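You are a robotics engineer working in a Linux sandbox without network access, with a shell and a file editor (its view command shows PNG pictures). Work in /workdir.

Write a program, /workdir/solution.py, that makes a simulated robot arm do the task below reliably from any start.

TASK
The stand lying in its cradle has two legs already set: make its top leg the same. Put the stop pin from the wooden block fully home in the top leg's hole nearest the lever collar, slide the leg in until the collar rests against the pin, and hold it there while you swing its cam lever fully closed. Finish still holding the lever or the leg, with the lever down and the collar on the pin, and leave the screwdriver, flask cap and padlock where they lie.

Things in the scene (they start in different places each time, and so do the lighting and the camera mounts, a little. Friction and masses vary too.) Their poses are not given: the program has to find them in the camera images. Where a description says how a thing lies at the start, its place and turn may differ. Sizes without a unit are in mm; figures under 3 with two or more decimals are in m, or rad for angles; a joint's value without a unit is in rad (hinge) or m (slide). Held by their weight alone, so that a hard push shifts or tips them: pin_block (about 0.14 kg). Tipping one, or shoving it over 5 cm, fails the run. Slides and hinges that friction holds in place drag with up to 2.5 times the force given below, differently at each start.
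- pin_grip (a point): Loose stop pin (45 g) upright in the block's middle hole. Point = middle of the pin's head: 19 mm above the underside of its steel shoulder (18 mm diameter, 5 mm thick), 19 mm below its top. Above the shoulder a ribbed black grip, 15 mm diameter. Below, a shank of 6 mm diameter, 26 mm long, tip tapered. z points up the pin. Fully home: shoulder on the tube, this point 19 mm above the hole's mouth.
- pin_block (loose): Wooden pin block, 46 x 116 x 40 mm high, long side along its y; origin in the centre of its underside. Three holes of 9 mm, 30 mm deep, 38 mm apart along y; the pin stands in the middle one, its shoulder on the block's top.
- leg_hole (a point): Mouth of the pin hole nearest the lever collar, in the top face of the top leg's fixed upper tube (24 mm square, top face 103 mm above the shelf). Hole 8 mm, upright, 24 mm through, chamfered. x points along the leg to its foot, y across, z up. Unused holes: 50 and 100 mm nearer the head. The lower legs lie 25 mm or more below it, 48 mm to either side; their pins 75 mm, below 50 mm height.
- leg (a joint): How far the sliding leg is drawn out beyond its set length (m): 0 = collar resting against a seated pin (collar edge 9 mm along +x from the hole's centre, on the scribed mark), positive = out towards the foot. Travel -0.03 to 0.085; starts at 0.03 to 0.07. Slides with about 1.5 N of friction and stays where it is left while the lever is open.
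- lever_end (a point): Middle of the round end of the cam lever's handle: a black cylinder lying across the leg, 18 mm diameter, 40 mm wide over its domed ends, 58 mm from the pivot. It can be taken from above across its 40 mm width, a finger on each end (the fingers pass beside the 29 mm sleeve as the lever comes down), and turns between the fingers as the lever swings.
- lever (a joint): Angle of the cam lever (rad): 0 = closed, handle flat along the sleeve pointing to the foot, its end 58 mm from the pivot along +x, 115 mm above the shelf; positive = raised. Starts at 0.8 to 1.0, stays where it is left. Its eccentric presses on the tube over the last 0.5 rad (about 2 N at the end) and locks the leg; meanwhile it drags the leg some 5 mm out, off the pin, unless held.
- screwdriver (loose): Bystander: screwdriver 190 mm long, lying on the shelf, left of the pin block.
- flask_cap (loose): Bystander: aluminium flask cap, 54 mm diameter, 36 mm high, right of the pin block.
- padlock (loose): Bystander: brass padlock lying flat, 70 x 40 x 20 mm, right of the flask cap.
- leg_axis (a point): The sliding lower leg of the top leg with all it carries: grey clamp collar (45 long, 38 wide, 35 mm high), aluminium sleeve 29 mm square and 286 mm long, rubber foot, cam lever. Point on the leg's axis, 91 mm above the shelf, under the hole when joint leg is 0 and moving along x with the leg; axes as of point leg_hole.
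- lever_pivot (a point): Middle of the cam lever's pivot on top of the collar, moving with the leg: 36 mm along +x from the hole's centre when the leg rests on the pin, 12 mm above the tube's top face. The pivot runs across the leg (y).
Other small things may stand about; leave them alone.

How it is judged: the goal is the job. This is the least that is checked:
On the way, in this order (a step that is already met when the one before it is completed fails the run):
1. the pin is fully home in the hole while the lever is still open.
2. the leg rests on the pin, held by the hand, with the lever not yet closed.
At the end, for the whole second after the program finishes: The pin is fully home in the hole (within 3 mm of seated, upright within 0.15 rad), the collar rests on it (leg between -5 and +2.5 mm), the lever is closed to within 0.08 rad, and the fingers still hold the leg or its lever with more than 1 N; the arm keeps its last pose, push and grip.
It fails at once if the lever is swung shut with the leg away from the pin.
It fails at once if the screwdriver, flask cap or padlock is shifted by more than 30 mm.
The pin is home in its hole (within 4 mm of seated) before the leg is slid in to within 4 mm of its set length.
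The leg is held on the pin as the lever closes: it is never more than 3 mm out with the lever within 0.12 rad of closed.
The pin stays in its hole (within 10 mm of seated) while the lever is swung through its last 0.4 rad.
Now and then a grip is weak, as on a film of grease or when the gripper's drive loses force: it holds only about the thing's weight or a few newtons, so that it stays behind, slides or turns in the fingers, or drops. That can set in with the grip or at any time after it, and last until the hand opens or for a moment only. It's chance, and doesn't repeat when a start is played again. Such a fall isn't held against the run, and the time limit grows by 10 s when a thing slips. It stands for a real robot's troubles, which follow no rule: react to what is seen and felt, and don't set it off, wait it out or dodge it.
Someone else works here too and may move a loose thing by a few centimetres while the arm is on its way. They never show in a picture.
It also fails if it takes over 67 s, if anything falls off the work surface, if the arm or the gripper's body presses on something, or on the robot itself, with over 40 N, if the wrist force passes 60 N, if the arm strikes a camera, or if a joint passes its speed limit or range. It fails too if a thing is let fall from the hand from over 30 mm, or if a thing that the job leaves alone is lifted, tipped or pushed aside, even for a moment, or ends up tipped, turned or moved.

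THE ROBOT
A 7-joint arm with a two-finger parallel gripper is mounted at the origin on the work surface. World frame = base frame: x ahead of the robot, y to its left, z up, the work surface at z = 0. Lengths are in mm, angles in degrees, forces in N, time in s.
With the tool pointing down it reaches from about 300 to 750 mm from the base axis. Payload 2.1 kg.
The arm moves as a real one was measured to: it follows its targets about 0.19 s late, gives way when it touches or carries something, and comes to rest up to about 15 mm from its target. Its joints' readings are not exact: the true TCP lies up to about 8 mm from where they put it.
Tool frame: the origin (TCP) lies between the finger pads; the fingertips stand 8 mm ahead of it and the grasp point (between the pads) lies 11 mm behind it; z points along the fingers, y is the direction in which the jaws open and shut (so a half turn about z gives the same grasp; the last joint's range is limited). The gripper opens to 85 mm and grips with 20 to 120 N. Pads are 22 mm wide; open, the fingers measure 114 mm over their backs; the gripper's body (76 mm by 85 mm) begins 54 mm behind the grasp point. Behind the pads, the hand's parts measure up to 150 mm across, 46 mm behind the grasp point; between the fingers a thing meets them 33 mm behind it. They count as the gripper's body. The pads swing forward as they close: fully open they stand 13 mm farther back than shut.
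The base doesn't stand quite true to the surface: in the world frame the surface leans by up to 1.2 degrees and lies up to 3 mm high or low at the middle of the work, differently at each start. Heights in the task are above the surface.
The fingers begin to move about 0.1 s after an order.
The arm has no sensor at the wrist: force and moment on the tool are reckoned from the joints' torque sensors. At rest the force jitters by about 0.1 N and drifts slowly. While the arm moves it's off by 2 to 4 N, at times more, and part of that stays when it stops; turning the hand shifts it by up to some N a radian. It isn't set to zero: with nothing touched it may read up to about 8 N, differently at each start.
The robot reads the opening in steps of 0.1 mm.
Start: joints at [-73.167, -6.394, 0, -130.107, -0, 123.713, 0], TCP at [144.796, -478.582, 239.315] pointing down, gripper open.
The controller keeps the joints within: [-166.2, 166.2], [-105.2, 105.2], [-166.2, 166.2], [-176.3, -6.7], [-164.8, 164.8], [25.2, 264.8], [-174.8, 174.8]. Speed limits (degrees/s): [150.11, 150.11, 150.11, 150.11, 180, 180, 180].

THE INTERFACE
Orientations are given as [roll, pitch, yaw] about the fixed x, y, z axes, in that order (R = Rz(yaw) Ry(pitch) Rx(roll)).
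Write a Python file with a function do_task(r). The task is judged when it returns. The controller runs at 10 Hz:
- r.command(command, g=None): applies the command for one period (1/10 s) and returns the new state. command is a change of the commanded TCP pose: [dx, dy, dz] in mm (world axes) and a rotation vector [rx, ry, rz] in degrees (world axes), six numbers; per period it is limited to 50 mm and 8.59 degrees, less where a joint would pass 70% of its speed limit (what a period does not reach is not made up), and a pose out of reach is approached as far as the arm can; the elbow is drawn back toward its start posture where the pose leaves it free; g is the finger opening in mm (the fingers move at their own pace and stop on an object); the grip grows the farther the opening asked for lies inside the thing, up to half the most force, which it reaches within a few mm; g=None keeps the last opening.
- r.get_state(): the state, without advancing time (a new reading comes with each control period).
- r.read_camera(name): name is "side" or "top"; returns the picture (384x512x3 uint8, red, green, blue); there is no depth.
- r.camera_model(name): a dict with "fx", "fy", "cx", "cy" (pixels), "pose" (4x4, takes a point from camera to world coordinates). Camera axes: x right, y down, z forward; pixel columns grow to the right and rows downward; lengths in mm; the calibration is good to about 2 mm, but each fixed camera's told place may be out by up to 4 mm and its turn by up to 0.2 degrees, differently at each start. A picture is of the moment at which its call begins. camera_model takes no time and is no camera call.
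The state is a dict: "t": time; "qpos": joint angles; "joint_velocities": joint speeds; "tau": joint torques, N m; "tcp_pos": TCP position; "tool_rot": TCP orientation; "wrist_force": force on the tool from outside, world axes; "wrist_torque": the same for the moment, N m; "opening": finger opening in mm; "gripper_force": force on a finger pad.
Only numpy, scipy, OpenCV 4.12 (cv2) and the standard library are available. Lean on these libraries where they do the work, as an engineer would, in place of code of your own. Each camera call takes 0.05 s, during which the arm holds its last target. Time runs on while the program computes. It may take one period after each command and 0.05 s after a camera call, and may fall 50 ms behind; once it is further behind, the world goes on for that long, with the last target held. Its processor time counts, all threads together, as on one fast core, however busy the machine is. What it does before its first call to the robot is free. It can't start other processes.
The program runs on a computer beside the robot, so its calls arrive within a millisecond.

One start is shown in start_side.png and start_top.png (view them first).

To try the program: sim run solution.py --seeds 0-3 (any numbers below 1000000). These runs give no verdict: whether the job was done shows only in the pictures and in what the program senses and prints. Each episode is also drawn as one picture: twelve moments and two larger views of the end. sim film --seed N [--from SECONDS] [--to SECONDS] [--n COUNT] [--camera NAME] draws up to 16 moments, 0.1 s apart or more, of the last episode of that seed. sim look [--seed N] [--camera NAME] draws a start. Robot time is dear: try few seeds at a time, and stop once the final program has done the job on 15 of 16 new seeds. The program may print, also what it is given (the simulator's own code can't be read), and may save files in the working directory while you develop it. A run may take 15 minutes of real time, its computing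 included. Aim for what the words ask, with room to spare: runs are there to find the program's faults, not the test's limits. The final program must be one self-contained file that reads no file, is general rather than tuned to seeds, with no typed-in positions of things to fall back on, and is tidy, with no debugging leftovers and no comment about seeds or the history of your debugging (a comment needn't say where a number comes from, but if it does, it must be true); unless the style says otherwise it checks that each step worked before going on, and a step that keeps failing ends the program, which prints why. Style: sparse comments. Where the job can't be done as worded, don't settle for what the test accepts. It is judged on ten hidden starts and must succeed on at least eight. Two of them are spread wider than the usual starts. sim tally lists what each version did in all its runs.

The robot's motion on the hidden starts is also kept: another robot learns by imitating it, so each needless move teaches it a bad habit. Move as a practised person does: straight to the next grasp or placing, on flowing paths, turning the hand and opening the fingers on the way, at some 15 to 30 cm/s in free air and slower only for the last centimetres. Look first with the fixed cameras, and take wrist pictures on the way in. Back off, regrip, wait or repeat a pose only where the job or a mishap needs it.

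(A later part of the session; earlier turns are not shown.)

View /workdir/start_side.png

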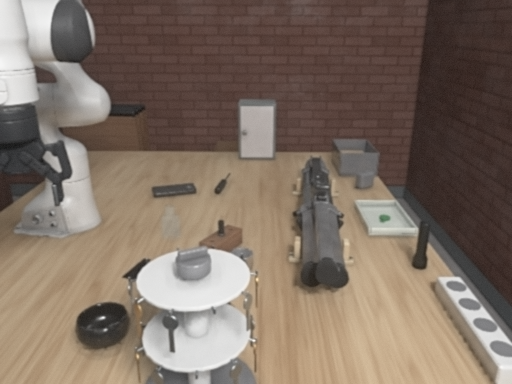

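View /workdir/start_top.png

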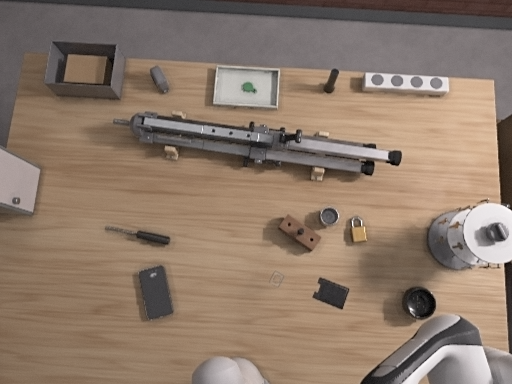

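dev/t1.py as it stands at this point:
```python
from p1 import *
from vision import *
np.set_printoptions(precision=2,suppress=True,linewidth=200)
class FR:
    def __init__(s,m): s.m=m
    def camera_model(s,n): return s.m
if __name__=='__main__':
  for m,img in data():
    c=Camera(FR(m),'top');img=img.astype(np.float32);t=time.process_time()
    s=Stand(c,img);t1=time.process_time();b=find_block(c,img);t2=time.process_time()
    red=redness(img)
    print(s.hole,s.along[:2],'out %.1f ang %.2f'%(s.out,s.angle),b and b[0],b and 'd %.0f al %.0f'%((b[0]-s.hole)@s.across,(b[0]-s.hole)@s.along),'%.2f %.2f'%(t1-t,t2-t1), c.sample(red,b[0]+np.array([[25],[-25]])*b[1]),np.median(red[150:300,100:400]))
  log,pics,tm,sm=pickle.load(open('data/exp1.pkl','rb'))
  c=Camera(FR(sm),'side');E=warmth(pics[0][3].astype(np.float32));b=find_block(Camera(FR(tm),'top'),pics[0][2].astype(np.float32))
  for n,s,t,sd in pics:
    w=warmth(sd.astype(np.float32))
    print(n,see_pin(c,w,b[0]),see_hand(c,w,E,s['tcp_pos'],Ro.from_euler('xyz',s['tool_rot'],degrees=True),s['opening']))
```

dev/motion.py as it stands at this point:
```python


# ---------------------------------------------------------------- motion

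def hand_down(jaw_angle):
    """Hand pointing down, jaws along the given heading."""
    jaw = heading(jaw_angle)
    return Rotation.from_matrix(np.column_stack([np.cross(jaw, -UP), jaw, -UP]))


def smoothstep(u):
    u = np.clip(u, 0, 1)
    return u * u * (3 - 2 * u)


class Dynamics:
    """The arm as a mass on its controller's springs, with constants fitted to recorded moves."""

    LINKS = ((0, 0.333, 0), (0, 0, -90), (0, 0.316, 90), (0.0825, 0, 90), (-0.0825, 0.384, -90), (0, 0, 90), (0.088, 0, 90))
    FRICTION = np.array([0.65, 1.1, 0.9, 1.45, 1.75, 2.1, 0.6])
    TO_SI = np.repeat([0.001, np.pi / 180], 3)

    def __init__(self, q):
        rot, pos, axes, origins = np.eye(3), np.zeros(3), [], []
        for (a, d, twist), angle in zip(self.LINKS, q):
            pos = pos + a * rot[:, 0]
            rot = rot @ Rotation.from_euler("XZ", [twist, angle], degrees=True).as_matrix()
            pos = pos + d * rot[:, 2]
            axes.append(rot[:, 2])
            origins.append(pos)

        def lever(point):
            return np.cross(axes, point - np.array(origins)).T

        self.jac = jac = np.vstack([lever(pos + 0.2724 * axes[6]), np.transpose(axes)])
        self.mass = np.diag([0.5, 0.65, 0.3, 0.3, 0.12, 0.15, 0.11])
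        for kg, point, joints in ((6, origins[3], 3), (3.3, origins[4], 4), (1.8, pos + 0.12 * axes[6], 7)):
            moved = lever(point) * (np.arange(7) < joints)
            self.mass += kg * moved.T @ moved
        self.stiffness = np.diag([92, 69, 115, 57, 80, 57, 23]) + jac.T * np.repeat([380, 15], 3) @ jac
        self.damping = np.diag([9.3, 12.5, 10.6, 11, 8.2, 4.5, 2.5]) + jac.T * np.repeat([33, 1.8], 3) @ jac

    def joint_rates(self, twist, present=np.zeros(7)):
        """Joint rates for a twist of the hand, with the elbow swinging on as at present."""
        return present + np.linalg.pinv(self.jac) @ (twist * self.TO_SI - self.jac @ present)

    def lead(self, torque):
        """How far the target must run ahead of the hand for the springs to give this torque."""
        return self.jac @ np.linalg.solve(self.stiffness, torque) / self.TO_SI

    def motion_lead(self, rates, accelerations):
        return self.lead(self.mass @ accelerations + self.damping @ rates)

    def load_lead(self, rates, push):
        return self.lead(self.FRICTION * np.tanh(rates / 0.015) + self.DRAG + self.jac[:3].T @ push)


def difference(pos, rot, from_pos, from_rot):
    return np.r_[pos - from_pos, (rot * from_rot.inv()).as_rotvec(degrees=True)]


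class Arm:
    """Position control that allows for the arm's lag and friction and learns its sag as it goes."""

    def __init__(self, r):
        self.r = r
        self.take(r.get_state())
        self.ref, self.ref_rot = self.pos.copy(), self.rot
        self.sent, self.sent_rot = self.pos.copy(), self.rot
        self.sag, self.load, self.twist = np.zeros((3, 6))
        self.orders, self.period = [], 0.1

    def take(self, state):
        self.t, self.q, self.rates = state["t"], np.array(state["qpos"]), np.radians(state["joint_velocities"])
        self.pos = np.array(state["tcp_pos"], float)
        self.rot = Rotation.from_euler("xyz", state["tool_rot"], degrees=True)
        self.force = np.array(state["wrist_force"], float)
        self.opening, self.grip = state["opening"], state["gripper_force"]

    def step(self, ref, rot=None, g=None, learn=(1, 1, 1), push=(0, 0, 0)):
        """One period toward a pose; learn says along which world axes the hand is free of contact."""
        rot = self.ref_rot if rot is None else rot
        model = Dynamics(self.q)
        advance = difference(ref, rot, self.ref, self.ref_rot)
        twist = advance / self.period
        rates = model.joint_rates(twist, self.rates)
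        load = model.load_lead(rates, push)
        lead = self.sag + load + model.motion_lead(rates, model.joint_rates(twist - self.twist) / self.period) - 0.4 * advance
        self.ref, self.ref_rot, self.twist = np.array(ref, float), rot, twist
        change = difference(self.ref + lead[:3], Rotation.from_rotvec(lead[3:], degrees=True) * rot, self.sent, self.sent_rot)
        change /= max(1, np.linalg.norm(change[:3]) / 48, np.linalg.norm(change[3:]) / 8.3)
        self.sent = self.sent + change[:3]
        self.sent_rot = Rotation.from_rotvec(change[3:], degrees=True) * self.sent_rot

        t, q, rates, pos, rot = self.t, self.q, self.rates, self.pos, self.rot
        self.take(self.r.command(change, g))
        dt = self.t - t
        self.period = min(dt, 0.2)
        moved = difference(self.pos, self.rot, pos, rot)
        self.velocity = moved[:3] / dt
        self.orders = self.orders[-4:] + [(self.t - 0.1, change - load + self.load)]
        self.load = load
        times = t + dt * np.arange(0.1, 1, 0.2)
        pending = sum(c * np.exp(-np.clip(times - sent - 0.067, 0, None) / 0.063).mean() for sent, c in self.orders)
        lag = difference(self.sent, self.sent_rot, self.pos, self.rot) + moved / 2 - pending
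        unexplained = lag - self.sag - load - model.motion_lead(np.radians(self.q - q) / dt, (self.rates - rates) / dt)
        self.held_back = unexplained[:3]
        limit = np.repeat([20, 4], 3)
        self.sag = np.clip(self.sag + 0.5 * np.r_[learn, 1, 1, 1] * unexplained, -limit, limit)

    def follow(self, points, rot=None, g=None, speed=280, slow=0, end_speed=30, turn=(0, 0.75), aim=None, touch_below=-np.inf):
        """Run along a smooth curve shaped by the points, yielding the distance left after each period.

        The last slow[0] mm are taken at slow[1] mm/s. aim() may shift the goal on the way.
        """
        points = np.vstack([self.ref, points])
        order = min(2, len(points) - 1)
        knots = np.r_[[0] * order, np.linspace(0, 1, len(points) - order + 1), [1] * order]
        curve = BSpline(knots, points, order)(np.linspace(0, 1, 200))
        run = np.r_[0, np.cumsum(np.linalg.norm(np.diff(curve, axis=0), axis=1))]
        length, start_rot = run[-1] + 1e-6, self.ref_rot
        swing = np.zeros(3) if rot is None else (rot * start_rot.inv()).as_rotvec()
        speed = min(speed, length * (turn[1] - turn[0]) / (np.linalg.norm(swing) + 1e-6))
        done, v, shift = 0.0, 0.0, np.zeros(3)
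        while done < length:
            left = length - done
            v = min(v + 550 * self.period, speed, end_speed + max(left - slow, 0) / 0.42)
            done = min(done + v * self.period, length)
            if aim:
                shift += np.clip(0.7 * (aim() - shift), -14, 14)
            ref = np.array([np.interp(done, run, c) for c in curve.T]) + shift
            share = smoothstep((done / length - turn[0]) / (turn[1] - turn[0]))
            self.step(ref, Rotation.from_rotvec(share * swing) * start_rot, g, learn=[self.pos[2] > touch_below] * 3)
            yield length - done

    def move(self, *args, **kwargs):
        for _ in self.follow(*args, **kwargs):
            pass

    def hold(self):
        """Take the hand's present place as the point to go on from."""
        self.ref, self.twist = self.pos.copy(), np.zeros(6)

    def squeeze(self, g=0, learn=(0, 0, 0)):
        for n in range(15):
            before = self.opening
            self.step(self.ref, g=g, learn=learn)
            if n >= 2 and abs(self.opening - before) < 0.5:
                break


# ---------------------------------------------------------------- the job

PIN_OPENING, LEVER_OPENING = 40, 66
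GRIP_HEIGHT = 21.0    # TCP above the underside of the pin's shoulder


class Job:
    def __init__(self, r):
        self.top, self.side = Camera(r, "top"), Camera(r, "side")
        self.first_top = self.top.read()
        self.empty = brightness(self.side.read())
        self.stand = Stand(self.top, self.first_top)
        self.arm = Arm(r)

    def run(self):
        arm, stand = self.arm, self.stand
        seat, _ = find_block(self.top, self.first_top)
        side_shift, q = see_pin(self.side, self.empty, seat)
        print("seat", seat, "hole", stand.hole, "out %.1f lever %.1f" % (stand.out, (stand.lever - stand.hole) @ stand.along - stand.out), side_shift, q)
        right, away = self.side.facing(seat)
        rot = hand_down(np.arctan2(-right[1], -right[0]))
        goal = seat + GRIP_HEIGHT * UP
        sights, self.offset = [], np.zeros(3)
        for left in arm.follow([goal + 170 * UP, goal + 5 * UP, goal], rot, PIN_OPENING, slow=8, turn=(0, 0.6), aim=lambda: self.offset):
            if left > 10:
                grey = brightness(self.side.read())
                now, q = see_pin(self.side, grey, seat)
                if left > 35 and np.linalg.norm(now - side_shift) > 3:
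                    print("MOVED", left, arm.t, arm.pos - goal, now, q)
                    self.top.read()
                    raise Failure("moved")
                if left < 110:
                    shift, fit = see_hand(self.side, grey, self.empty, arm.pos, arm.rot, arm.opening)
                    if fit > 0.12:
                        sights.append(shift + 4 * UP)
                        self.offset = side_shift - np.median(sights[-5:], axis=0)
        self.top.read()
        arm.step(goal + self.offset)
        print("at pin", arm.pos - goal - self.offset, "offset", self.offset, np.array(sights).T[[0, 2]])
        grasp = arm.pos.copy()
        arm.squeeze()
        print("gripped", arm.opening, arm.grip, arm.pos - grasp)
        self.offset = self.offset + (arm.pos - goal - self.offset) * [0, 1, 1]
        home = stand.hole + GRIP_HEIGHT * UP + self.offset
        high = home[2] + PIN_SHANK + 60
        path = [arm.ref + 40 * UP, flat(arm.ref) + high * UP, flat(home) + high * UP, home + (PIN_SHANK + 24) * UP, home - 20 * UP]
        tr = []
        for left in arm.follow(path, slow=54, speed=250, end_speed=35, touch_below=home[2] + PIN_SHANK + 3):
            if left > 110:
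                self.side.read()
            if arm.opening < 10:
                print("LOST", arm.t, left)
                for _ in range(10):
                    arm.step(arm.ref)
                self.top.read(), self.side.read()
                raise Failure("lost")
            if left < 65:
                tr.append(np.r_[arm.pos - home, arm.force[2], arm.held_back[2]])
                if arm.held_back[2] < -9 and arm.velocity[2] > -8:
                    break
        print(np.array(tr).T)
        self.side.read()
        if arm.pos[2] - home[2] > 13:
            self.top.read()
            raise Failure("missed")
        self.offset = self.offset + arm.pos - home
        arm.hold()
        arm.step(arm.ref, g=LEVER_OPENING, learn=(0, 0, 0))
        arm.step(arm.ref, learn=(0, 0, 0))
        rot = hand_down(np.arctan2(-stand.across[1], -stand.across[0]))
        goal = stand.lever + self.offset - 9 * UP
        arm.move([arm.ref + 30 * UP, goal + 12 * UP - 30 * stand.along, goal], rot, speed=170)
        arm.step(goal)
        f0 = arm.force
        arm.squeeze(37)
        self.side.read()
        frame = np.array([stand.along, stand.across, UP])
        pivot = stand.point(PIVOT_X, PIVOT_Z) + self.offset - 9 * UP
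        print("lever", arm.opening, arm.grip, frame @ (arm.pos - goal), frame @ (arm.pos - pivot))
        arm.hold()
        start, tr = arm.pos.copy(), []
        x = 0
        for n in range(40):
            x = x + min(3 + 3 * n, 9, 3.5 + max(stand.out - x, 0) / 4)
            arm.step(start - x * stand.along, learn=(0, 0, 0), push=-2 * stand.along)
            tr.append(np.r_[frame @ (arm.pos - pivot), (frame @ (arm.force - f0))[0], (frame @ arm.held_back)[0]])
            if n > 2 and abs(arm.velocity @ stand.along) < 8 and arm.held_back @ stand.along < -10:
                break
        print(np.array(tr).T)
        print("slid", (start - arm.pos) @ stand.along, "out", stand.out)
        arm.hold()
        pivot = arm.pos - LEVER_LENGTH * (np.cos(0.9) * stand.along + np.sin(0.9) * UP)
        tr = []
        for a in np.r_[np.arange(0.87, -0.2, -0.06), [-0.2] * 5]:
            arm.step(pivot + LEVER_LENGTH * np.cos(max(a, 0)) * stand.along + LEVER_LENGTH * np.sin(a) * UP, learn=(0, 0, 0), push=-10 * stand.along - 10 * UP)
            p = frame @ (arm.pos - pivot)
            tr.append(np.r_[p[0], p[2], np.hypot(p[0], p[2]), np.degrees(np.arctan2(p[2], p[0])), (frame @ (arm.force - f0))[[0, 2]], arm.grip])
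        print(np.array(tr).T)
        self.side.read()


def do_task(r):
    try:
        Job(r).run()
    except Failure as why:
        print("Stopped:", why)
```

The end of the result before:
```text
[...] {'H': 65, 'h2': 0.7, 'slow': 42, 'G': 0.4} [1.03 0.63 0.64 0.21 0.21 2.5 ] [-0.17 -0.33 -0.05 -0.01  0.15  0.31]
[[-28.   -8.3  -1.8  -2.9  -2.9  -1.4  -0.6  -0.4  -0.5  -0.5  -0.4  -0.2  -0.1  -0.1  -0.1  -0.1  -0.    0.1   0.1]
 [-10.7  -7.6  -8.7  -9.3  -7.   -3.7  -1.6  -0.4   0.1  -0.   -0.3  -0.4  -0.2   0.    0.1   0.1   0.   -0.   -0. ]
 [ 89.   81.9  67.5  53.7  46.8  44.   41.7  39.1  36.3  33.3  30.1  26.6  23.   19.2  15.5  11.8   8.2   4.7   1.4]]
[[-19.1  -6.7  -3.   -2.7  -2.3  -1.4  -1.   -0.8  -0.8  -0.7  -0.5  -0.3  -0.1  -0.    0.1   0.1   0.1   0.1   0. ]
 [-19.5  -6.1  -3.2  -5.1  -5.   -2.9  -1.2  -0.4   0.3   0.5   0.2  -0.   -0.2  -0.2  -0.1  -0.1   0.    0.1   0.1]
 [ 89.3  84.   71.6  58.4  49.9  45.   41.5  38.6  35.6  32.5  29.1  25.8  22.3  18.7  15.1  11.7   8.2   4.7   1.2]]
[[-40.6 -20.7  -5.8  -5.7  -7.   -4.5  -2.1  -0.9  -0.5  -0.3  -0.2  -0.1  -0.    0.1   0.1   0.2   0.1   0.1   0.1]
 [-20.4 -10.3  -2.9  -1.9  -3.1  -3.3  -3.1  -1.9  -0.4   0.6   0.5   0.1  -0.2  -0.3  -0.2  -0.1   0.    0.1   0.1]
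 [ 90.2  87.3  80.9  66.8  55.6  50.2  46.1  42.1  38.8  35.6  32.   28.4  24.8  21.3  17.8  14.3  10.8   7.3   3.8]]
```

```bash
cd /workdir/dev; python3 - <<'E'
s=open('motion.py').read()
s=s.replace("0.5 * np.r_[learn","0.45 * np.r_[learn").replace("PIN_SHANK + 60","PIN_SHANK + 65").replace("PIN_SHANK + 24","PIN_SHANK + 45").replace("slow=54","slow=62").replace("slow=8,","slow=14,").replace("left < 65","left < 75").replace("left > 110","left > 130")
s=s.replace('''        grasp = arm.pos.copy()
        arm.squeeze()
''','''        grasp = arm.squeeze(16)
''').replace("self.offset + (arm.pos - goal - self.offset) * [0, 1, 1]","grasp - goal - right * ((grasp - goal - self.offset) @ right)").replace("arm.squeeze(37)","arm.squeeze(41, 37)")
a=s.index("    def squeeze(");b=s.index("# ---------------------------------------------------------------- the job")
s=s[:a]+'''    def squeeze(self, width, g=0):
        """Close on a thing of this width; returns where the hand was as the pads met it."""
        met = self.pos
        for n in range(15):
            before = self.opening
            self.step(self.ref, g=g, learn=[before > width] * 3)
            if before > width:
                met = self.pos
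            if n >= 2 and abs(self.opening - before) < 0.5:
                break
        return met


'''+s[b:]
s=s.replace('''        self.top.read()
        arm.step(goal + self.offset)
''','')
s=s.replace("if left > 10:\n","if 14 < left < 24:\n                self.top.read()\n            elif left > 10:\n")
open('motion.py','w').write(s)
E
cd ..; cat dev/vision.py dev/motion.py dev/rec.py > dev/try.py; sim run dev/try.py --seeds 1-4
```

```text
seed 1: ran (14.81 s, 0.06 s of it while the program computed)
  peaks (forces smoothed over 0.04 s; joint_speed as a share of its limit): {'wrist_N': 18.27, 'joint_speed': 0.31}
  printed:
    seat [469.6 -72.   40. ] hole [630.6 129.3 103. ] out 41.6 lever 72.1 [ 3.7  0.2 -3.5] 49.48422
    at pin [-2.1  1.1  3. ] offset [ 5.5  0.2 -5. ] [[-0.9 -1.1 -1.8 -1.9 -2.1]
     [ 0.6  1.   1.5  1.6  1.8]]
    gripped 13.328 67.59751219768077 [ 1.  -0.4  0.3]
    [[-7.2 -5.8 -4.  -2.9 -2.3 -2.  -1.6 -1.1 -0.4  0.6  0.9  0.9  1.2  1.6  1.9  2.3  2.5]
     [ 0.2  0.7 -0.4 -2.1 -2.7 -2.  -1.1 -0.6 -0.3  0.3  0.8  0.9  0.7  0.6  0.7  0.8  1. ]
     [56.3 45.2 38.9 36.  34.6 32.9 30.3 27.1 23.9 22.5 19.  14.4  9.9  5.8  2.3 -1.  -1.5]
     [-1.1 -1.1 -0.4 -1.4  0.  -0.4 -0.6 -0.6  5.1  1.2 -0.   1.5 -0.5 -0.7 -0.2  1.2  8.3]
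     [ 3.7  2.2  1.4  0.7  0.8  0.5 -0.1  0.2 -4.2 -2.5 -0.6 -0.4 -0.7 -0.7 -0.6 -0.9 -9.9]]
    lever 37.744 38.45688287168741 [ 0.2 -2.1  0.1] [77.9 -2.1 45.5]
    [[ 77.8  77.1  75.   69.1  59.2  50.2  44.3  41.   38.7  35.6  31.4  29.3  27.7  26.3  24.7  24.1]
     [ -2.   -1.8  -1.8  -1.8  -1.7  -1.7  -1.7  -1.6  -1.6  -1.6  -1.6  -1.6  -1.6  -1.5  -1.5  -1.6]
     [ 45.5  45.7  46.1  46.7  47.3  47.4  47.5  47.5  47.5  47.5  47.5  48.6  49.6  50.4  51.3  51.6]
     [  1.5   3.9   6.7   9.2   5.5   7.4   6.1   6.5   5.9   5.9   7.7   9.    7.6   8.9   8.3  11.4]
     [ -0.   -3.4  -5.9  -7.4  -5.5  -6.7  -7.1  -7.   -7.6  -6.1  -6.4 -11.8 -11.4 -13.7 -14.8 -20.2]]
    slid 53.83079582363065 out 41.62388807912083
    [[36.1 36.7 38.8 41.9 44.3 46.6 48.9 51.3 54.  56.7 59.1 61.2 62.9 64.1 64.9 65.2 65.2 65.2 65.2 65.2 65.1 65.1 65.1]
     [45.4 44.8 43.5 41.4 39.5 37.5 35.3 32.6 29.1 25.1 20.7 15.9 11.   5.9  0.6 -4.9 -6.7 -6.8 -6.8 -6.9 -6.8 -6.8 -6.8]
     [58.  57.9 58.3 58.9 59.4 59.8 60.3 60.8 61.4 62.  62.6 63.2 63.8 64.4 64.9 65.3 65.5 65.5 65.5 65.5 65.5 65.5 65.5]
     [51.5 50.7 48.2 44.6 41.7 38.8 35.9 32.4 28.3 23.9 19.3 14.6  9.9  5.2  0.5 -4.3 -5.9 -5.9 -6.  -6.  -5.9 -5.9 -5.9]
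     [11.9  8.8  8.   6.6  8.6  6.7  9.6  8.7  9.9 10.5 11.  11.7 10.5 11.9 10.3 11.1 10.  10.4 10.8 11.  10.9 11.2 10.7]
     [ 4.4 10.3 13.8 13.4 13.5 12.3 14.3 15.  15.3 12.3 13.1 11.9 13.  11.2 10.3  8.8 13.7 14.7 15.5 16.1 14.1 14.5 15.1]
     [38.6 38.9 39.  39.  39.  39.  39.  38.9 38.9 38.8 38.7 38.6 38.5 38.4 38.3 38.2 38.7 38.8 38.8 38.8 38.7 38.7 38.7]]
    END runs/73b089_7.pkl 13.4583
seed 2: ran (14.6 s, 0.05 s of it while the program computed)
  peaks (forces smoothed over 0.04 s; joint_speed as a share of its limit): {'wrist_N': 17.73, 'joint_speed': 0.34}
  printed:
    seat [ 478.2 -128.2   40. ] hole [670.3  26.9 103. ] out 53.6 lever 68.5 [ 2.6  0.  -1.3] 43.18713
    at pin [-1.9  1.3  4. ] offset [ 0.3 -0.  -5.9] [[2.4 1.4 2.3]
     [3.6 4.7 5. ]]
    gripped 13.328 58.39192092418671 [ 1.1 -0.5  0.4]
    [[ -9.9  -7.6  -5.9  -4.9  -3.6  -2.4  -1.5  -0.5   0.    0.3   0.7   1.2   1.6   1.9   2.1   2.    2. ]
     [  1.7   1.7   0.5  -1.   -2.2  -2.2  -1.3  -0.5  -0.    0.1   0.1   0.2   0.2   0.3   0.4   0.3   0.3]
     [ 55.   44.8  38.9  36.5  35.5  34.   31.2  28.1  24.6  20.7  16.8  13.1   9.6   6.3   4.4   4.4   4.3]
     [ -2.7  -3.2  -2.   -2.5  -2.3  -1.9  -2.2  -2.3  -1.9  -1.7  -1.3  -2.   -1.3  -1.    7.3   8.2  10.1]
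     [  4.5   2.8   1.3   1.1   0.8   0.6   0.   -1.3   0.4  -0.    0.3  -0.2  -0.5  -0.2  -7.3  -7.6 -10.8]]
    lever 37.744 38.68217680603266 [-0.5 -0.7  0.7] [85.6 -0.7 46.2]
    [[ 85.6  84.6  81.3  74.   63.5  54.1  46.9  41.8  37.9  34.4  30.8  27.   25.   24.1  24. ]
     [ -0.7  -0.8  -0.7  -0.8  -0.8  -0.8  -0.8  -0.8  -0.8  -0.8  -0.8  -0.8  -0.8  -0.8  -0.8]
     [ 46.2  46.2  46.4  47.   48.   48.5  48.6  48.7  48.7  48.8  48.8  48.9  50.   50.4  50.4]
     [  1.4   4.3   5.6   7.    4.7   4.8   6.6   7.1   5.2   5.8   6.8   5.8   8.5  11.2  12.8]
     [  0.3  -2.4  -2.3  -3.4  -4.2  -5.2  -6.2  -6.1  -5.4  -5.6  -5.7  -5.8  -9.7 -13.  -14.8]]
    slid 61.56520189438354 out 53.61021506033052
    [[35.9 36.6 38.4 40.9 42.9 44.5 46.2 48.1 50.6 53.5 56.3 58.7 60.7 62.2 63.3 64.  64.3 64.3 64.3 64.3 64.2 64.2 64.2]
     [45.3 44.7 43.6 41.9 40.3 38.9 37.5 35.5 32.6 28.8 24.5 19.9 15.3 10.6  5.8  0.8 -4.2 -8.1 -7.7 -7.7 -7.6 -7.6 -7.6]
     [57.8 57.8 58.1 58.5 58.9 59.2 59.5 59.8 60.2 60.8 61.4 62.  62.6 63.1 63.6 64.  64.4 64.8 64.7 64.7 64.7 64.7 64.7]
     [51.6 50.7 48.7 45.7 43.3 41.2 39.1 36.4 32.8 28.3 23.5 18.7 14.1  9.6  5.2  0.8 -3.8 -7.2 -6.9 -6.9 -6.7 -6.7 -6.7]
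     [14.1  8.   7.6  7.5  8.   7.6  7.1  6.8  7.4  8.4  9.6  8.5 10.4 11.1 10.9 11.9 12.9 11.4 11.8 11.9 11.6 12.1 12.1]
     [ 2.3  7.9 10.3  9.9 11.4 11.5 11.6 13.7 11.8 12.7 10.3 10.3  9.6 10.   9.1  7.5  7.6 17.1 14.5 14.3 10.6 11.5 11.6]
     [38.9 39.3 39.3 39.4 39.4 39.5 39.5 39.6 39.6 39.6 39.6 39.6 39.6 39.6 39.6 39.6 39.6 40.4 40.1 40.1 39.9 40.  40. ]]
    END runs/66f688_8.pkl 13.25
seed 3: ran (14.75 s, 0.05 s of it while the program computed)
  peaks (forces smoothed over 0.04 s; joint_speed as a share of its limit): {'wrist_N': 18.07, 'joint_speed': 0.39}
  printed:
    seat [481.5   4.9  40. ] hole [673.7 118.  103. ] out 33.6 lever 70.5 [ 2.7  0.  -5.2] 41.444237
    at pin [-2.3  1.3  5.4] offset [ 2.5  0.  -4.4] [[ 0.7  0.6  0.2 -0.1 -0.5]
     [-1.8 -0.7 -0.8  0.6  0.1]]
    gripped 13.104 58.47923755645752 [ 1.  -0.6  0.1]
    [[-6.8 -7.2 -5.9 -4.7 -3.8 -3.2 -2.6 -1.6 -0.9 -0.6 -0.1  0.4  0.7  1.1  1.2  1.2]
     [-1.3  0.5  0.1 -1.5 -2.4 -2.2 -1.8 -1.2 -0.4  0.   0.3  0.5  0.6  0.5  0.4  0.4]
     [56.7 44.6 37.8 34.9 33.9 32.8 32.  30.8 26.5 20.2 14.8 10.9  7.9  6.6  6.5  6.4]
     [-0.8 -0.2  0.1  1.   2.4  1.2  4.4  3.2  1.3 -0.3  0.7  2.8  1.   7.5  9.6 11.1]
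     [ 5.   3.9  2.4  1.4  1.3  0.5 -4.9  0.9  2.3  1.1  0.5  1.   0.3 -5.  -6.  -9.5]]
    lever 37.744 36.58402690663934 [ 0.3 -2.5  0.4] [68.4 -2.5 45.8]
    [[ 68.3  67.2  63.2  55.6  46.2  39.3  35.3  33.   32.   30.8  29.7  28.6  27.3  25.5  23.4  23.4]
     [ -2.5  -2.5  -2.4  -2.3  -2.3  -2.3  -2.3  -2.3  -2.1  -2.   -2.   -2.   -2.   -2.1  -2.2  -2.2]
     [ 45.8  45.9  46.   46.2  46.4  46.4  46.4  46.5  47.2  48.   48.8  49.5  50.3  51.3  52.4  52.4]
     [  2.1   5.1   6.    7.2   5.    4.7   6.4   8.3   7.5   9.2   8.7  11.3  11.9  11.5  14.6  14.4]
     [ -0.2  -1.5  -1.2  -3.6  -2.1  -2.8  -3.3  -3.1  -6.9  -8.2 -11.2 -13.6 -14.9 -16.8 -19.4 -24. ]]
    slid 45.07914399410946 out 33.60605538140368
    [[36.1 36.9 38.8 41.3 43.6 45.7 47.6 49.4 51.6 54.2 56.9 59.4 61.4 63.  64.2 64.9 65.1 65.1 65.1 65.1 65.1 65.1 65. ]
     [45.3 44.7 43.6 41.8 40.1 38.3 36.6 34.7 32.1 28.7 24.6 20.  15.2 10.2  5.1 -0.2 -5.6 -7.3 -7.4 -7.4 -7.3 -7.3 -7.3]
     [58.  58.  58.3 58.8 59.2 59.6 60.  60.4 60.8 61.4 62.  62.6 63.3 63.9 64.4 64.9 65.3 65.5 65.5 65.5 65.5 65.5 65.5]
     [51.5 50.5 48.4 45.3 42.6 40.  37.6 35.1 31.9 27.9 23.4 18.6 13.9  9.2  4.5 -0.2 -4.9 -6.4 -6.5 -6.5 -6.4 -6.4 -6.4]
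     [14.1 10.2  8.3  7.3  6.9  8.1  8.3  7.4  8.6  9.7  9.5 11.1 12.5 11.2 12.3 13.2 12.  10.8 11.1 10.9 10.9 11.1 11.1]
     [ 5.3  8.   9.7 10.  12.1 11.5 12.6 11.9 12.3 12.2 12.2 10.9 12.4  8.9  8.9  7.8  8.4 12.1 13.1 13.5 10.9 10.9 10.7]
     [37.2 37.4 37.5 37.5 37.5 37.6 37.6 37.7 37.7 37.7 37.7 37.7 37.7 37.6 37.6 37.5 37.5 38.  38.2 38.2 38.  38.  38. ]]
    END runs/ca6735_5.pkl 13.4
seed 4: ran (17.45 s, 0.05 s of it while the program computed)
  peaks (forces smoothed over 0.04 s; joint_speed as a share of its limit): {'wrist_N': 19.28, 'joint_speed': 0.3}
  printed:
    seat [437.9 -98.   40. ] hole [618.5 123.2 103. ] out 52.1 lever 64.7 [1.5 0.1 1.7] 39.483482
    at pin [-0.6  0.9  3.7] offset [3.2 0.2 1.7] [[-1.3 -1.5 -2.  -2.4]
     [-0.6 -0.   1.4 -0.1]]
    gripped 13.216000000000001 58.39913070201874 [ 0.4 -0.5  0.1]
    [[ -9.5  -7.6  -5.8  -4.4  -3.1  -2.2  -1.5  -0.8  -0.1   0.9   1.5   1.5   1.8   2.2   2.6   3.    3.3   3.3   3.3]
     [ -0.4   0.1  -0.9  -2.5  -2.8  -2.   -1.   -0.5  -0.1   0.3   1.1   1.3   1.1   1.    1.1   1.2   1.5   1.5   1.5]
     [ 53.4  44.   38.9  36.7  35.6  34.   31.2  27.6  24.1  23.5  20.6  15.8  10.9   6.6   2.9  -0.3  -1.5  -1.5  -1.6]
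     [ -1.   -0.1  -1.8  -1.5  -0.8   1.7   0.8   1.   11.4  -0.1   0.6   0.7   0.8   0.8  -0.4   0.8   7.6   8.7  10.1]
     [  4.1   2.9   1.6   1.1   0.5   0.5  -0.1  -0.1  -2.9  -5.5  -1.1  -0.5  -0.9  -0.8  -1.3  -1.1  -8.8  -8.9 -12. ]]
    lever 37.072 5.487948534137104 [-0.3 -0.3  0.1] [80.5 -0.3 45.5]
    [[ 80.5  79.2  75.2  67.7  57.2  47.8  40.5  35.   30.7  27.3  24.1  20.4  16.7  13.4   8.2   2.6  -2.3  -6.   -9.  -12.3 -16.  -20.  -23.8 -27.4 -31.  -34.6 -38.4 -42.1 -45.8 -49.5 -53.3 -57.1
      -60.8 -64.5 -68.3 -72.1 -75.9 -79.7 -83.6 -87.5]
     [ -0.3  -0.1  -0.2  -0.2  -0.1  -0.1   0.    0.    0.    0.    0.    0.    0.    0.2   0.9   1.1   0.9   0.9   1.1   1.3   1.2   1.1   1.    0.9   0.9   0.8   0.6   0.5   0.4   0.3   0.1  -0.
       -0.2  -0.3  -0.5  -0.7  -0.9  -1.   -1.3  -1.5]
     [ 45.5  46.   47.   48.4  49.6  50.2  50.2  50.2  50.2  50.1  50.1  50.1  50.1  50.1  50.1  50.   49.8  49.7  49.7  49.8  49.8  49.9  49.9  49.9  49.9  49.9  49.9  50.   50.   50.   50.   50.
       50.   50.1  50.1  50.1  50.1  50.1  50.1  50.1]
     [  2.9   5.3   4.6   3.5   5.4   6.8   5.    4.2   5.5   6.1   3.5   5.5   4.9   4.3   3.4   3.1   3.3   4.    4.2   2.8   4.1   4.5   4.2   2.6   4.1   2.1   3.3   2.2   4.1   5.8   3.6   3.5
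        3.6   1.7   3.    3.6   4.2   3.1   3.2   3.3]
     [  0.1  -1.2  -1.3  -2.6  -2.8  -4.3  -3.7  -3.1  -3.1  -3.1  -2.9  -3.2  -3.   -3.2   0.6   1.6   1.2   1.4   1.1   1.7   2.2   2.1   2.1   2.3   2.6   3.    3.1   2.8   3.5   3.6   4.2   3.9
        4.4   4.9   4.8   5.2   5.3   6.1   6.2   6.9]]
    slid 167.96436063826127 out 52.09617290191056
    [[32.3 29.6 28.8 29.3 30.  31.5 33.4 35.3 36.8 38.  39.1 39.3 39.3 39.4 39.4 39.4 39.4 39.4 39.4 39.4 39.4 39.4 39.4]
     [45.3 41.9 35.1 29.1 25.1 22.  19.2 16.3 13.1  9.8  6.4  5.   4.8  4.7  4.7  4.6  4.5  4.4  4.4  4.4  4.5  4.5  4.5]
     [55.6 51.3 45.4 41.3 39.1 38.4 38.5 38.8 39.  39.2 39.6 39.6 39.6 39.6 39.6 39.6 39.6 39.6 39.6 39.6 39.6 39.6 39.6]
     [54.5 54.7 50.7 44.8 39.9 35.  29.9 24.8 19.6 14.4  9.3  7.2  6.9  6.9  6.7  6.6  6.5  6.4  6.3  6.3  6.5  6.5  6.5]
     [ 2.4  1.7  2.1  1.3  2.1  0.8 -0.1  2.8  1.5  2.9  1.8  2.8  5.2  4.6  4.5  4.8  5.1  5.4  5.7  5.7  5.5  5.2  5.3]
     [-0.5  1.7 -0.8 -0.6 -0.8 -1.   0.5  0.5 -0.2  0.8 -0.6 -0.4  6.8  6.4  8.3 10.7 12.5 15.  17.  17.7 14.8 14.1 14.5]
     [ 0.   0.   0.   0.   0.   0.   0.   0.   0.   0.   0.   0.1  4.2  3.6  5.1  6.   6.9  7.9  8.9  9.1  7.6  7.4  7.5]]
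    END runs/86337a_6.pkl 16.1
seed 1 drawn, picture: /workdir/pics/film_12_1.png
seed 2 drawn, picture: /workdir/pics/film_12_2.png
seed 3 drawn, picture: /workdir/pics/film_12_3.png
seed 4 drawn, picture: /workdir/pics/film_12_4.png
4 run
```

View /workdir/pics/film_12_1.png

```bash
cd /workdir; sim film --seed 4 --from 8.5 --to 13 --n 12 --camera side; python3 -c "
import pickle,numpy as np
for f in ('86337a_6','73b089_7'):
  log=pickle.load(open(f'runs/{f}.pkl','rb'))[0]
  print([(round(e[3]['t'],1),e[2],round(e[3]['opening'],1),round(e[3]['gripper_force'],1)) for e in log if e[0]=='cmd' and 3.3<e[3]['t']<12])
"
```

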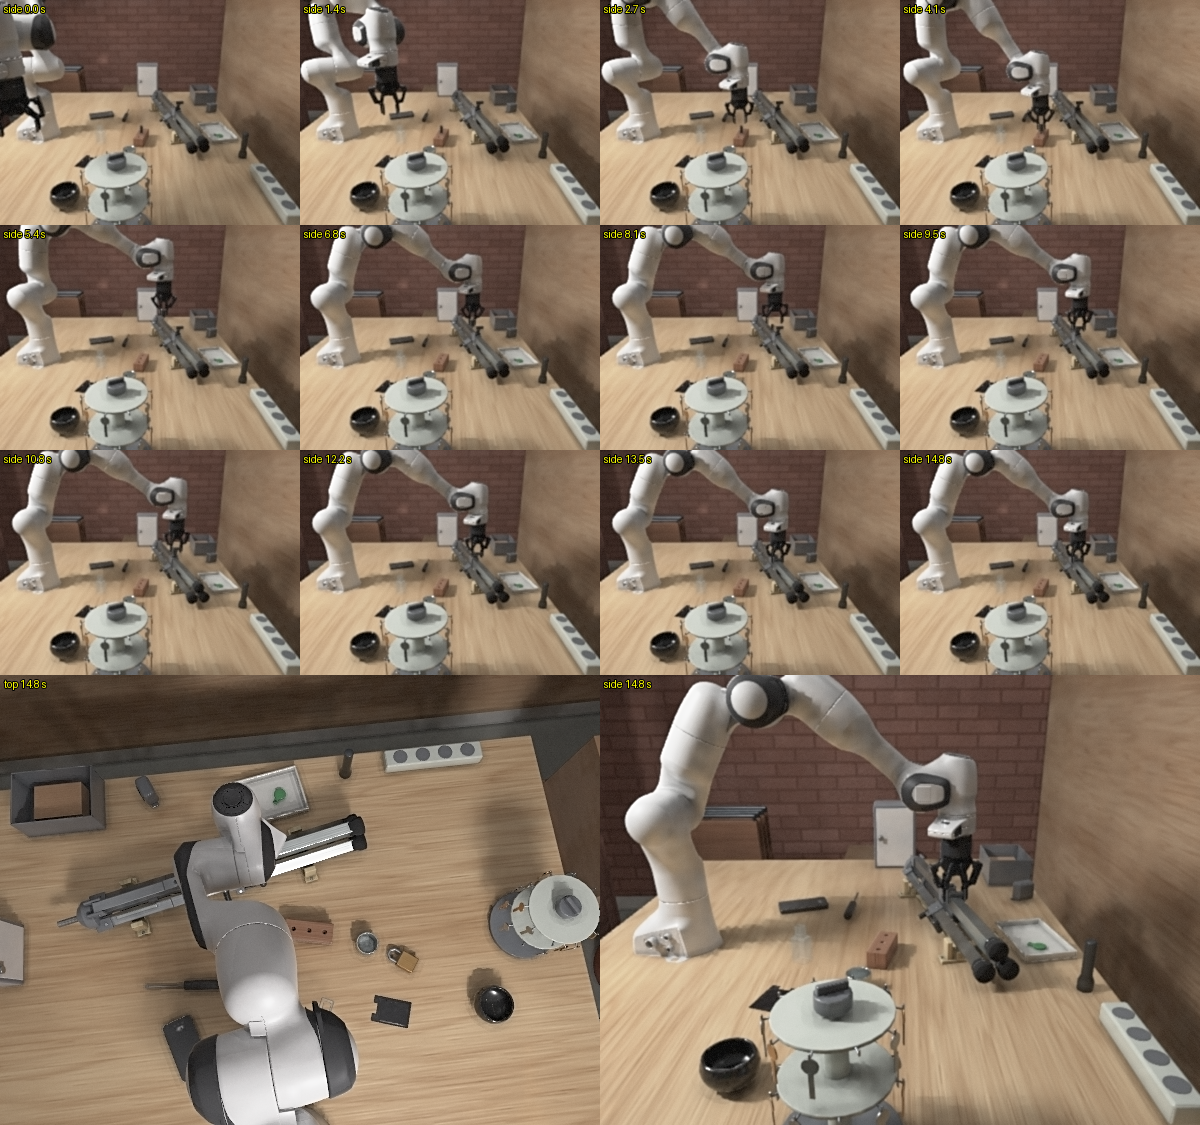

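```text
picture: /workdir/pics/part_0_4.png
[(3.4, 0, 40.0, 0.0), (3.5, 0, 26.7, 0.0), (3.5, 0, 13.2, 58.4), (3.6, 0, 13.2, 58.4), (3.8, None, 13.2, 58.5), (3.9, None, 13.2, 58.4), (4.0, None, 13.2, 58.4), (4.2, None, 13.2, 58.4), (4.3, None, 13.2, 58.4), (4.5, None, 13.2, 58.4), (4.7, None, 13.2, 58.5), (4.8, None, 13.2, 58.5), (5.0, None, 13.2, 58.4), (5.1, None, 13.2, 58.4), (5.2, None, 13.2, 58.4), (5.4, None, 13.2, 58.4), (5.5, None, 13.2, 58.4), (5.6, None, 13.2, 58.4), (5.7, None, 13.2, 58.4), (5.8, None, 13.2, 58.4), (5.9, None, 13.2, 58.4), (6.0, None, 13.2, 58.4), (6.1, None, 13.2, 58.4), (6.2, None, 13.2, 58.4), (6.3, None, 13.2, 58.4), (6.4, None, 13.2, 58.4), (6.5, None, 13.2, 58.4), (6.6, None, 13.2, 59.8), (6.7, None, 13.2, 58.5), (6.8, None, 13.2, 58.5), (6.9, None, 13.2, 58.5), (7.0, None, 13.2, 58.5), (7.1, None, 13.2, 58.5), (7.2, None, 13.2, 58.5), (7.3, None, 13.2, 58.5), (7.4, None, 13.2, 59.2), (7.5, None, 13.2, 59.4), (7.6, None, 13.2, 59.6), (7.8, 66, 13.2, 59.6), (7.8, None, 26.5, 0.0), (8.0, None, 41.4, 0.0), (8.1, None, 56.3, 0.0), (8.2, None, 66.0, 0.0), (8.2, None, 66.0, 0.0), (8.3, None, 66.0, 0.0), (8.4, None, 66.0, 0.0), (8.6, None, 66.0, 0.0), (8.7, None, 66.0, 0.0), (8.8, None, 66.0, 0.0), (8.8, None, 66.0, 0.0), (8.9, None, 66.0, 0.0), (9.1, None, 66.0, 0.0), (9.2, None, 66.0, 0.0), (9.2, None, 66.0, 0.0), (9.3, 37, 66.0, 0.0), (9.4, 37, 52.9, 0.0), (9.6, 37, 38.2, 1.2), (9.7, 37, 37.1, 5.6), (9.8, 37, 37.1, 5.5), (9.9, None, 37.1, 5.5), (10.0, None, 37.1, 5.3), (10.1, None, 37.1, 5.1), (10.2, None, 37.1, 4.8), (10.3, None, 37.1, 4.6), (10.4, None, 37.1, 4.4), (10.5, None, 37.1, 4.4), (10.6, None, 37.1, 4.4), (10.7, None, 37.1, 4.4), (10.8, None, 37.1, 4.4), (10.9, None, 37.1, 4.4), (11.0, None, 37.1, 4.4), (11.1, None, 37.1, 4.4), (11.2, None, 37.0, 0.0), (11.3, None, 37.0, 0.0), (11.4, None, 37.0, 0.0), (11.5, None, 37.0, 0.0), (11.6, None, 37.0, 0.0), (11.7, None, 37.0, 0.0), (11.8, None, 37.0, 0.0), (11.9, None, 37.0, 0.0)]
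[(3.3, 40, 40.0, 0.0), (3.4, 40, 40.0, 0.0), (3.5, 0, 40.0, 0.0), (3.6, 0, 26.7, 0.0), (3.7, 0, 13.3, 67.5), (3.8, 0, 13.3, 67.6), (3.9, None, 13.3, 67.8), (4.1, None, 13.3, 67.7), (4.2, None, 13.3, 67.7), (4.4, None, 13.3, 67.7), (4.5, None, 13.3, 67.7), (4.7, None, 13.3, 67.7), (4.8, None, 13.3, 67.7), (5.0, None, 13.3, 67.7), (5.1, None, 13.3, 67.7), (5.3, None, 13.3, 67.7), (5.4, None, 13.3, 67.7), (5.6, None, 13.3, 67.7), (5.7, None, 13.3, 67.7), (5.8, None, 13.3, 67.7), (5.9, None, 13.3, 67.7), (6.0, None, 13.3, 67.7), (6.1, None, 13.3, 67.7), (6.2, None, 13.3, 67.7), (6.3, None, 13.3, 67.7), (6.4, None, 13.3, 67.7), (6.5, None, 13.3, 67.7), (6.6, None, 13.3, 67.7), (6.7, None, 13.3, 68.6), (6.8, None, 13.3, 67.8), (6.9, None, 13.3, 67.7), (7.0, None, 13.3, 67.7), (7.1, None, 13.3, 67.7), (7.2, None, 13.3, 67.7), (7.3, None, 13.3, 67.7), (7.4, None, 13.3, 67.8), (7.5, None, 13.3, 68.8), (7.6, 66, 13.3, 68.8), (7.7, None, 26.7, 0.0), (7.8, None, 41.6, 0.0), (7.9, None, 56.4, 0.0), (8.0, None, 66.0, 0.0), (8.1, None, 66.0, 0.0), (8.2, None, 66.0, 0.0), (8.3, None, 66.0, 0.0), (8.4, None, 66.0, 0.0), (8.5, None, 66.0, 0.0), (8.6, None, 66.0, 0.0), (8.7, None, 66.0, 0.0), (8.8, None, 66.0, 0.0), (8.9, None, 66.0, 0.0), (9.0, None, 66.0, 0.0), (9.1, 37, 66.0, 0.0), (9.2, 37, 52.9, 0.0), (9.3, 37, 38.3, 18.5), (9.4, 37, 37.7, 38.5), (9.5, 37, 37.7, 38.5), (9.7, None, 37.7, 38.5), (9.8, None, 37.7, 38.6), (9.9, None, 37.7, 38.6), (10.0, None, 37.7, 38.7), (10.1, None, 37.7, 38.6), (10.2, None, 37.7, 38.7), (10.3, None, 37.7, 38.7), (10.4, None, 37.7, 38.7), (10.5, None, 37.7, 38.7), (10.6, None, 37.7, 38.7), (10.7, None, 37.7, 38.7), (10.8, None, 37.7, 38.7), (10.9, None, 37.7, 38.7), (11.0, None, 37.7, 38.7), (11.1, None, 37.7, 38.7), (11.2, None, 37.7, 38.5), (11.3, None, 37.7, 38.6), (11.4, None, 37.7, 38.9), (11.5, None, 37.7, 39.0), (11.6, None, 37.7, 39.0), (11.7, None, 37.7, 39.0), (11.8, None, 37.7, 39.0), (11.9, None, 37.7, 39.0), (12.0, None, 37.7, 38.9)]
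```

```bash
cd /workdir/dev; cat > t4.py <<'E'
from t1 import *
import glob
def cap(top,im,s):
    R=Ro.from_euler('xyz',s['tool_rot'],degrees=True);c=s['tcp_pos']-R.apply([0,0,345])
    a=np.arange(-55,56.);g=top.patch(brightness(im),c,EX,a,EY,a)
    ang=np.arange(48)*np.pi/24;rs=np.arange(22,48,.5);ctr=c.copy()
    for _ in range(3):
        P=ctr+np.array([heading(t) for t in ang])[:,None]*rs[:,None]
        v=ndimage.gaussian_filter1d(np.log(top.sample(brightness(im),P)+10),2,axis=1,order=1)
        pts=P[np.arange(48),v.argmax(1)][:,:2].astype(np.float32)
        e=cv2.fitEllipse(pts);ctr[:2]=e[0]
    return ctr-c,np.array(e[1])
for f in sorted(glob.glob('runs/*_[1-8].pkl')):
    log,tm,sm=pickle.load(open(f,'rb'));top=Camera(FR(tm),'top');side=Camera(FR(sm),'side')
    pics=[e for e in log if e[0]=='pic'];E=brightness(pics[1][2].astype(np.float32));print(f)
    for _,n,im,s in pics[2:]:
        im=im.astype(np.float32)
        if n=='top': print('  cap',s['tcp_pos'],*cap(top,im,s))
        elif 2.6<s['t']<8 and f[-5] in '5678':
            sh,q=see_hand(side,brightness(im),E,s['tcp_pos'],Ro.from_euler('xyz',s['tool_rot'],degrees=True),s['opening']);print('     %.1f'%s['t'],s['tcp_pos'].round(),sh,'%.2f'%q)
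E
python3 t4.py
```

```text
runs/66f688_4.pkl
  cap [ 475.87 -126.47   59.35] [0.93 2.34 0.  ] [63.43 67.3 ]
  cap [669.6   23.87 147.84] [0.3  1.46 0.  ] [58.82 68.2 ]
runs/66f688_8.pkl
  cap [ 476.14 -125.9    87.18] [2.76 1.92 0.  ] [66.27 69.4 ]
  cap [ 477.37 -124.14   77.38] [3.55 2.46 0.  ] [65.29 72.07]
     3.8 [ 479. -129.   55.] [2.56 0.03 0.11] 0.24
     3.9 [ 479. -130.   61.] [ 2.23  0.03 -1.18] 0.21
     4.0 [ 479. -130.   76.] [ 2.1   0.02 -1.2 ] 0.21
     4.2 [ 479. -131.  101.] [ 2.28  0.03 -1.47] 0.20
     4.3 [ 481. -133.  139.] [ 2.73  0.03 -0.87] 0.17
     4.5 [ 487. -129.  177.] [ 2.45  0.01 -1.88] 0.21
     4.7 [ 507. -112.  201.] [ 1.52 -0.02 -1.3 ] 0.18
     4.8 [536. -85. 207.] [ 1.4  -0.06 -2.44] 0.14
     5.0 [564. -60. 207.] [ 0.81 -0.06 -1.34] 0.13
     5.1 [591. -36. 208.] [ 0.19 -0.02 -2.56] 0.10
     7.2 [673.  27. 123.] [ 0.81 -0.13 -1.55] 0.09
runs/73b089_3.pkl
  cap [471.92 -68.69  63.88] [-3.21  4.86  0.  ] [63.42 66.71]
  cap [634.8  125.54 143.41] [-5.18  3.06  0.  ] [58.81 66.78]
runs/73b089_7.pkl
     2.7 [470. -70. 103.] [-1.94 -0.09 -2.39] 0.41
  cap [472.04 -68.5   86.38] [-3.28  4.68  0.  ] [63.37 66.76]
     3.0 [473. -67.  77.] [-2.06 -0.09 -2.16] 0.39
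     3.9 [476. -73.  57.] [-2.08 -0.08 -2.45] 0.37
     4.1 [476. -73.  61.] [-2.21 -0.09 -2.7 ] 0.35
     4.2 [475. -73.  76.] [-2.32 -0.09 -2.87] 0.35
     4.4 [475. -74. 101.] [-1.84 -0.07 -2.79] 0.34
     4.5 [478. -76. 138.] [-1.73 -0.07 -3.06] 0.37
     4.7 [483. -71. 177.] [-1.3  -0.04 -3.39] 0.38
     4.8 [499. -49. 202.] [-1.44 -0.02 -3.86] 0.38
     5.0 [521. -17. 208.] [-1.34  0.01 -4.  ] 0.36
     5.1 [543.  14. 208.] [-1.18  0.03 -3.78] 0.30
     5.3 [565.  43. 208.] [-1.61  0.07 -4.4 ] 0.31
     5.4 [587.  72. 209.] [-2.14  0.13 -4.59] 0.26
     7.5 [639. 130. 118.] [-3.68  0.36 -4.71] 0.31
runs/86337a_1.pkl
  cap [437.08 -97.29  66.  ] [-2.58  2.56  0.  ] [64.71 65.42]
  cap [621.76 120.25 150.57] [-4.25 -0.15  0.  ] [59.13 66.68]
runs/86337a_6.pkl
  cap [440.18 -95.53  95.7 ] [-2.52  2.26  0.  ] [64.15 66.12]
     2.8 [441. -94.  86.] [-2.43 -0.12 -4.07] 0.18
     3.8 [441. -98.  63.] [-2.56 -0.13 -3.6 ] 0.19
     3.9 [441. -99.  68.] [-2.57 -0.13 -3.95] 0.19
     4.0 [ 441. -100.   83.] [-2.47 -0.12 -3.54] 0.16
     4.2 [ 442. -100.  109.] [-2.28 -0.11 -0.86] 0.12
     4.3 [ 444. -102.  146.] [-1.43 -0.07 -4.42] 0.17
     4.5 [448. -97. 184.] [-1.8  -0.08 -5.14] 0.16
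     4.7 [464. -76. 207.] [-1.84 -0.05 -5.28] 0.14
     4.8 [487. -43. 213.] [-2.18 -0.01 -5.27] 0.14
     5.0 [510. -11. 214.] [-2.77  0.05 -4.97] 0.16
     5.1 [532.  18. 215.] [-3.27  0.12 -4.98] 0.10
     5.2 [555.  47. 216.] [-2.59  0.14 -4.87] 0.14
     7.6 [625. 125. 124.] [-2.28  0.25 -6.21] 0.06
runs/ca6735_2.pkl
  cap [480.78   7.13  61.39] [-0.66 -0.06  0.  ] [63.45 67.5 ]
  cap [673.25 114.98 149.87] [-1.54 -0.32  0.  ] [57.13 67.34]
runs/ca6735_5.pkl
     2.6 [475.   2. 159.] [ 0.59  0.01 -4.75] 0.22
     2.8 [479.   7. 122.] [ 0.24  0.   -4.78] 0.24
     3.0 [479.   7.  95.] [-0.06 -0.   -3.4 ] 0.24
  cap [481.1    9.69  82.12] [1.56 0.05 0.  ] [65.54 70.73]
     3.2 [481.  11.  74.] [-0.54 -0.01 -3.85] 0.22
     4.1 [485.   4.  57.] [ 0.26  0.   -3.87] 0.20
     4.2 [485.   4.  62.] [ 0.16  0.   -4.34] 0.20
     4.4 [485.   4.  76.] [ 0.07  0.   -4.17] 0.20
     4.5 [485.   3. 101.] [ 0.14  0.   -4.42] 0.21
     4.7 [488.  -0. 139.] [ 0.17  0.   -5.03] 0.21
     4.8 [493.   4. 178.] [ 0.54  0.   -5.6 ] 0.18
     5.0 [513.  20. 203.] [ 0.35 -0.   -5.85] 0.16
     5.2 [545.  42. 210.] [ 2.65 -0.11 -7.12] 0.11
     5.3 [577.  62. 209.] [-15.78   1.06 -13.01] 0.09
     5.5 [607.  79. 209.] [-14.91   1.36 -13.45] 0.07
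     7.4 [677. 118. 127.] [-1.97  0.29 -6.59] 0.11
```

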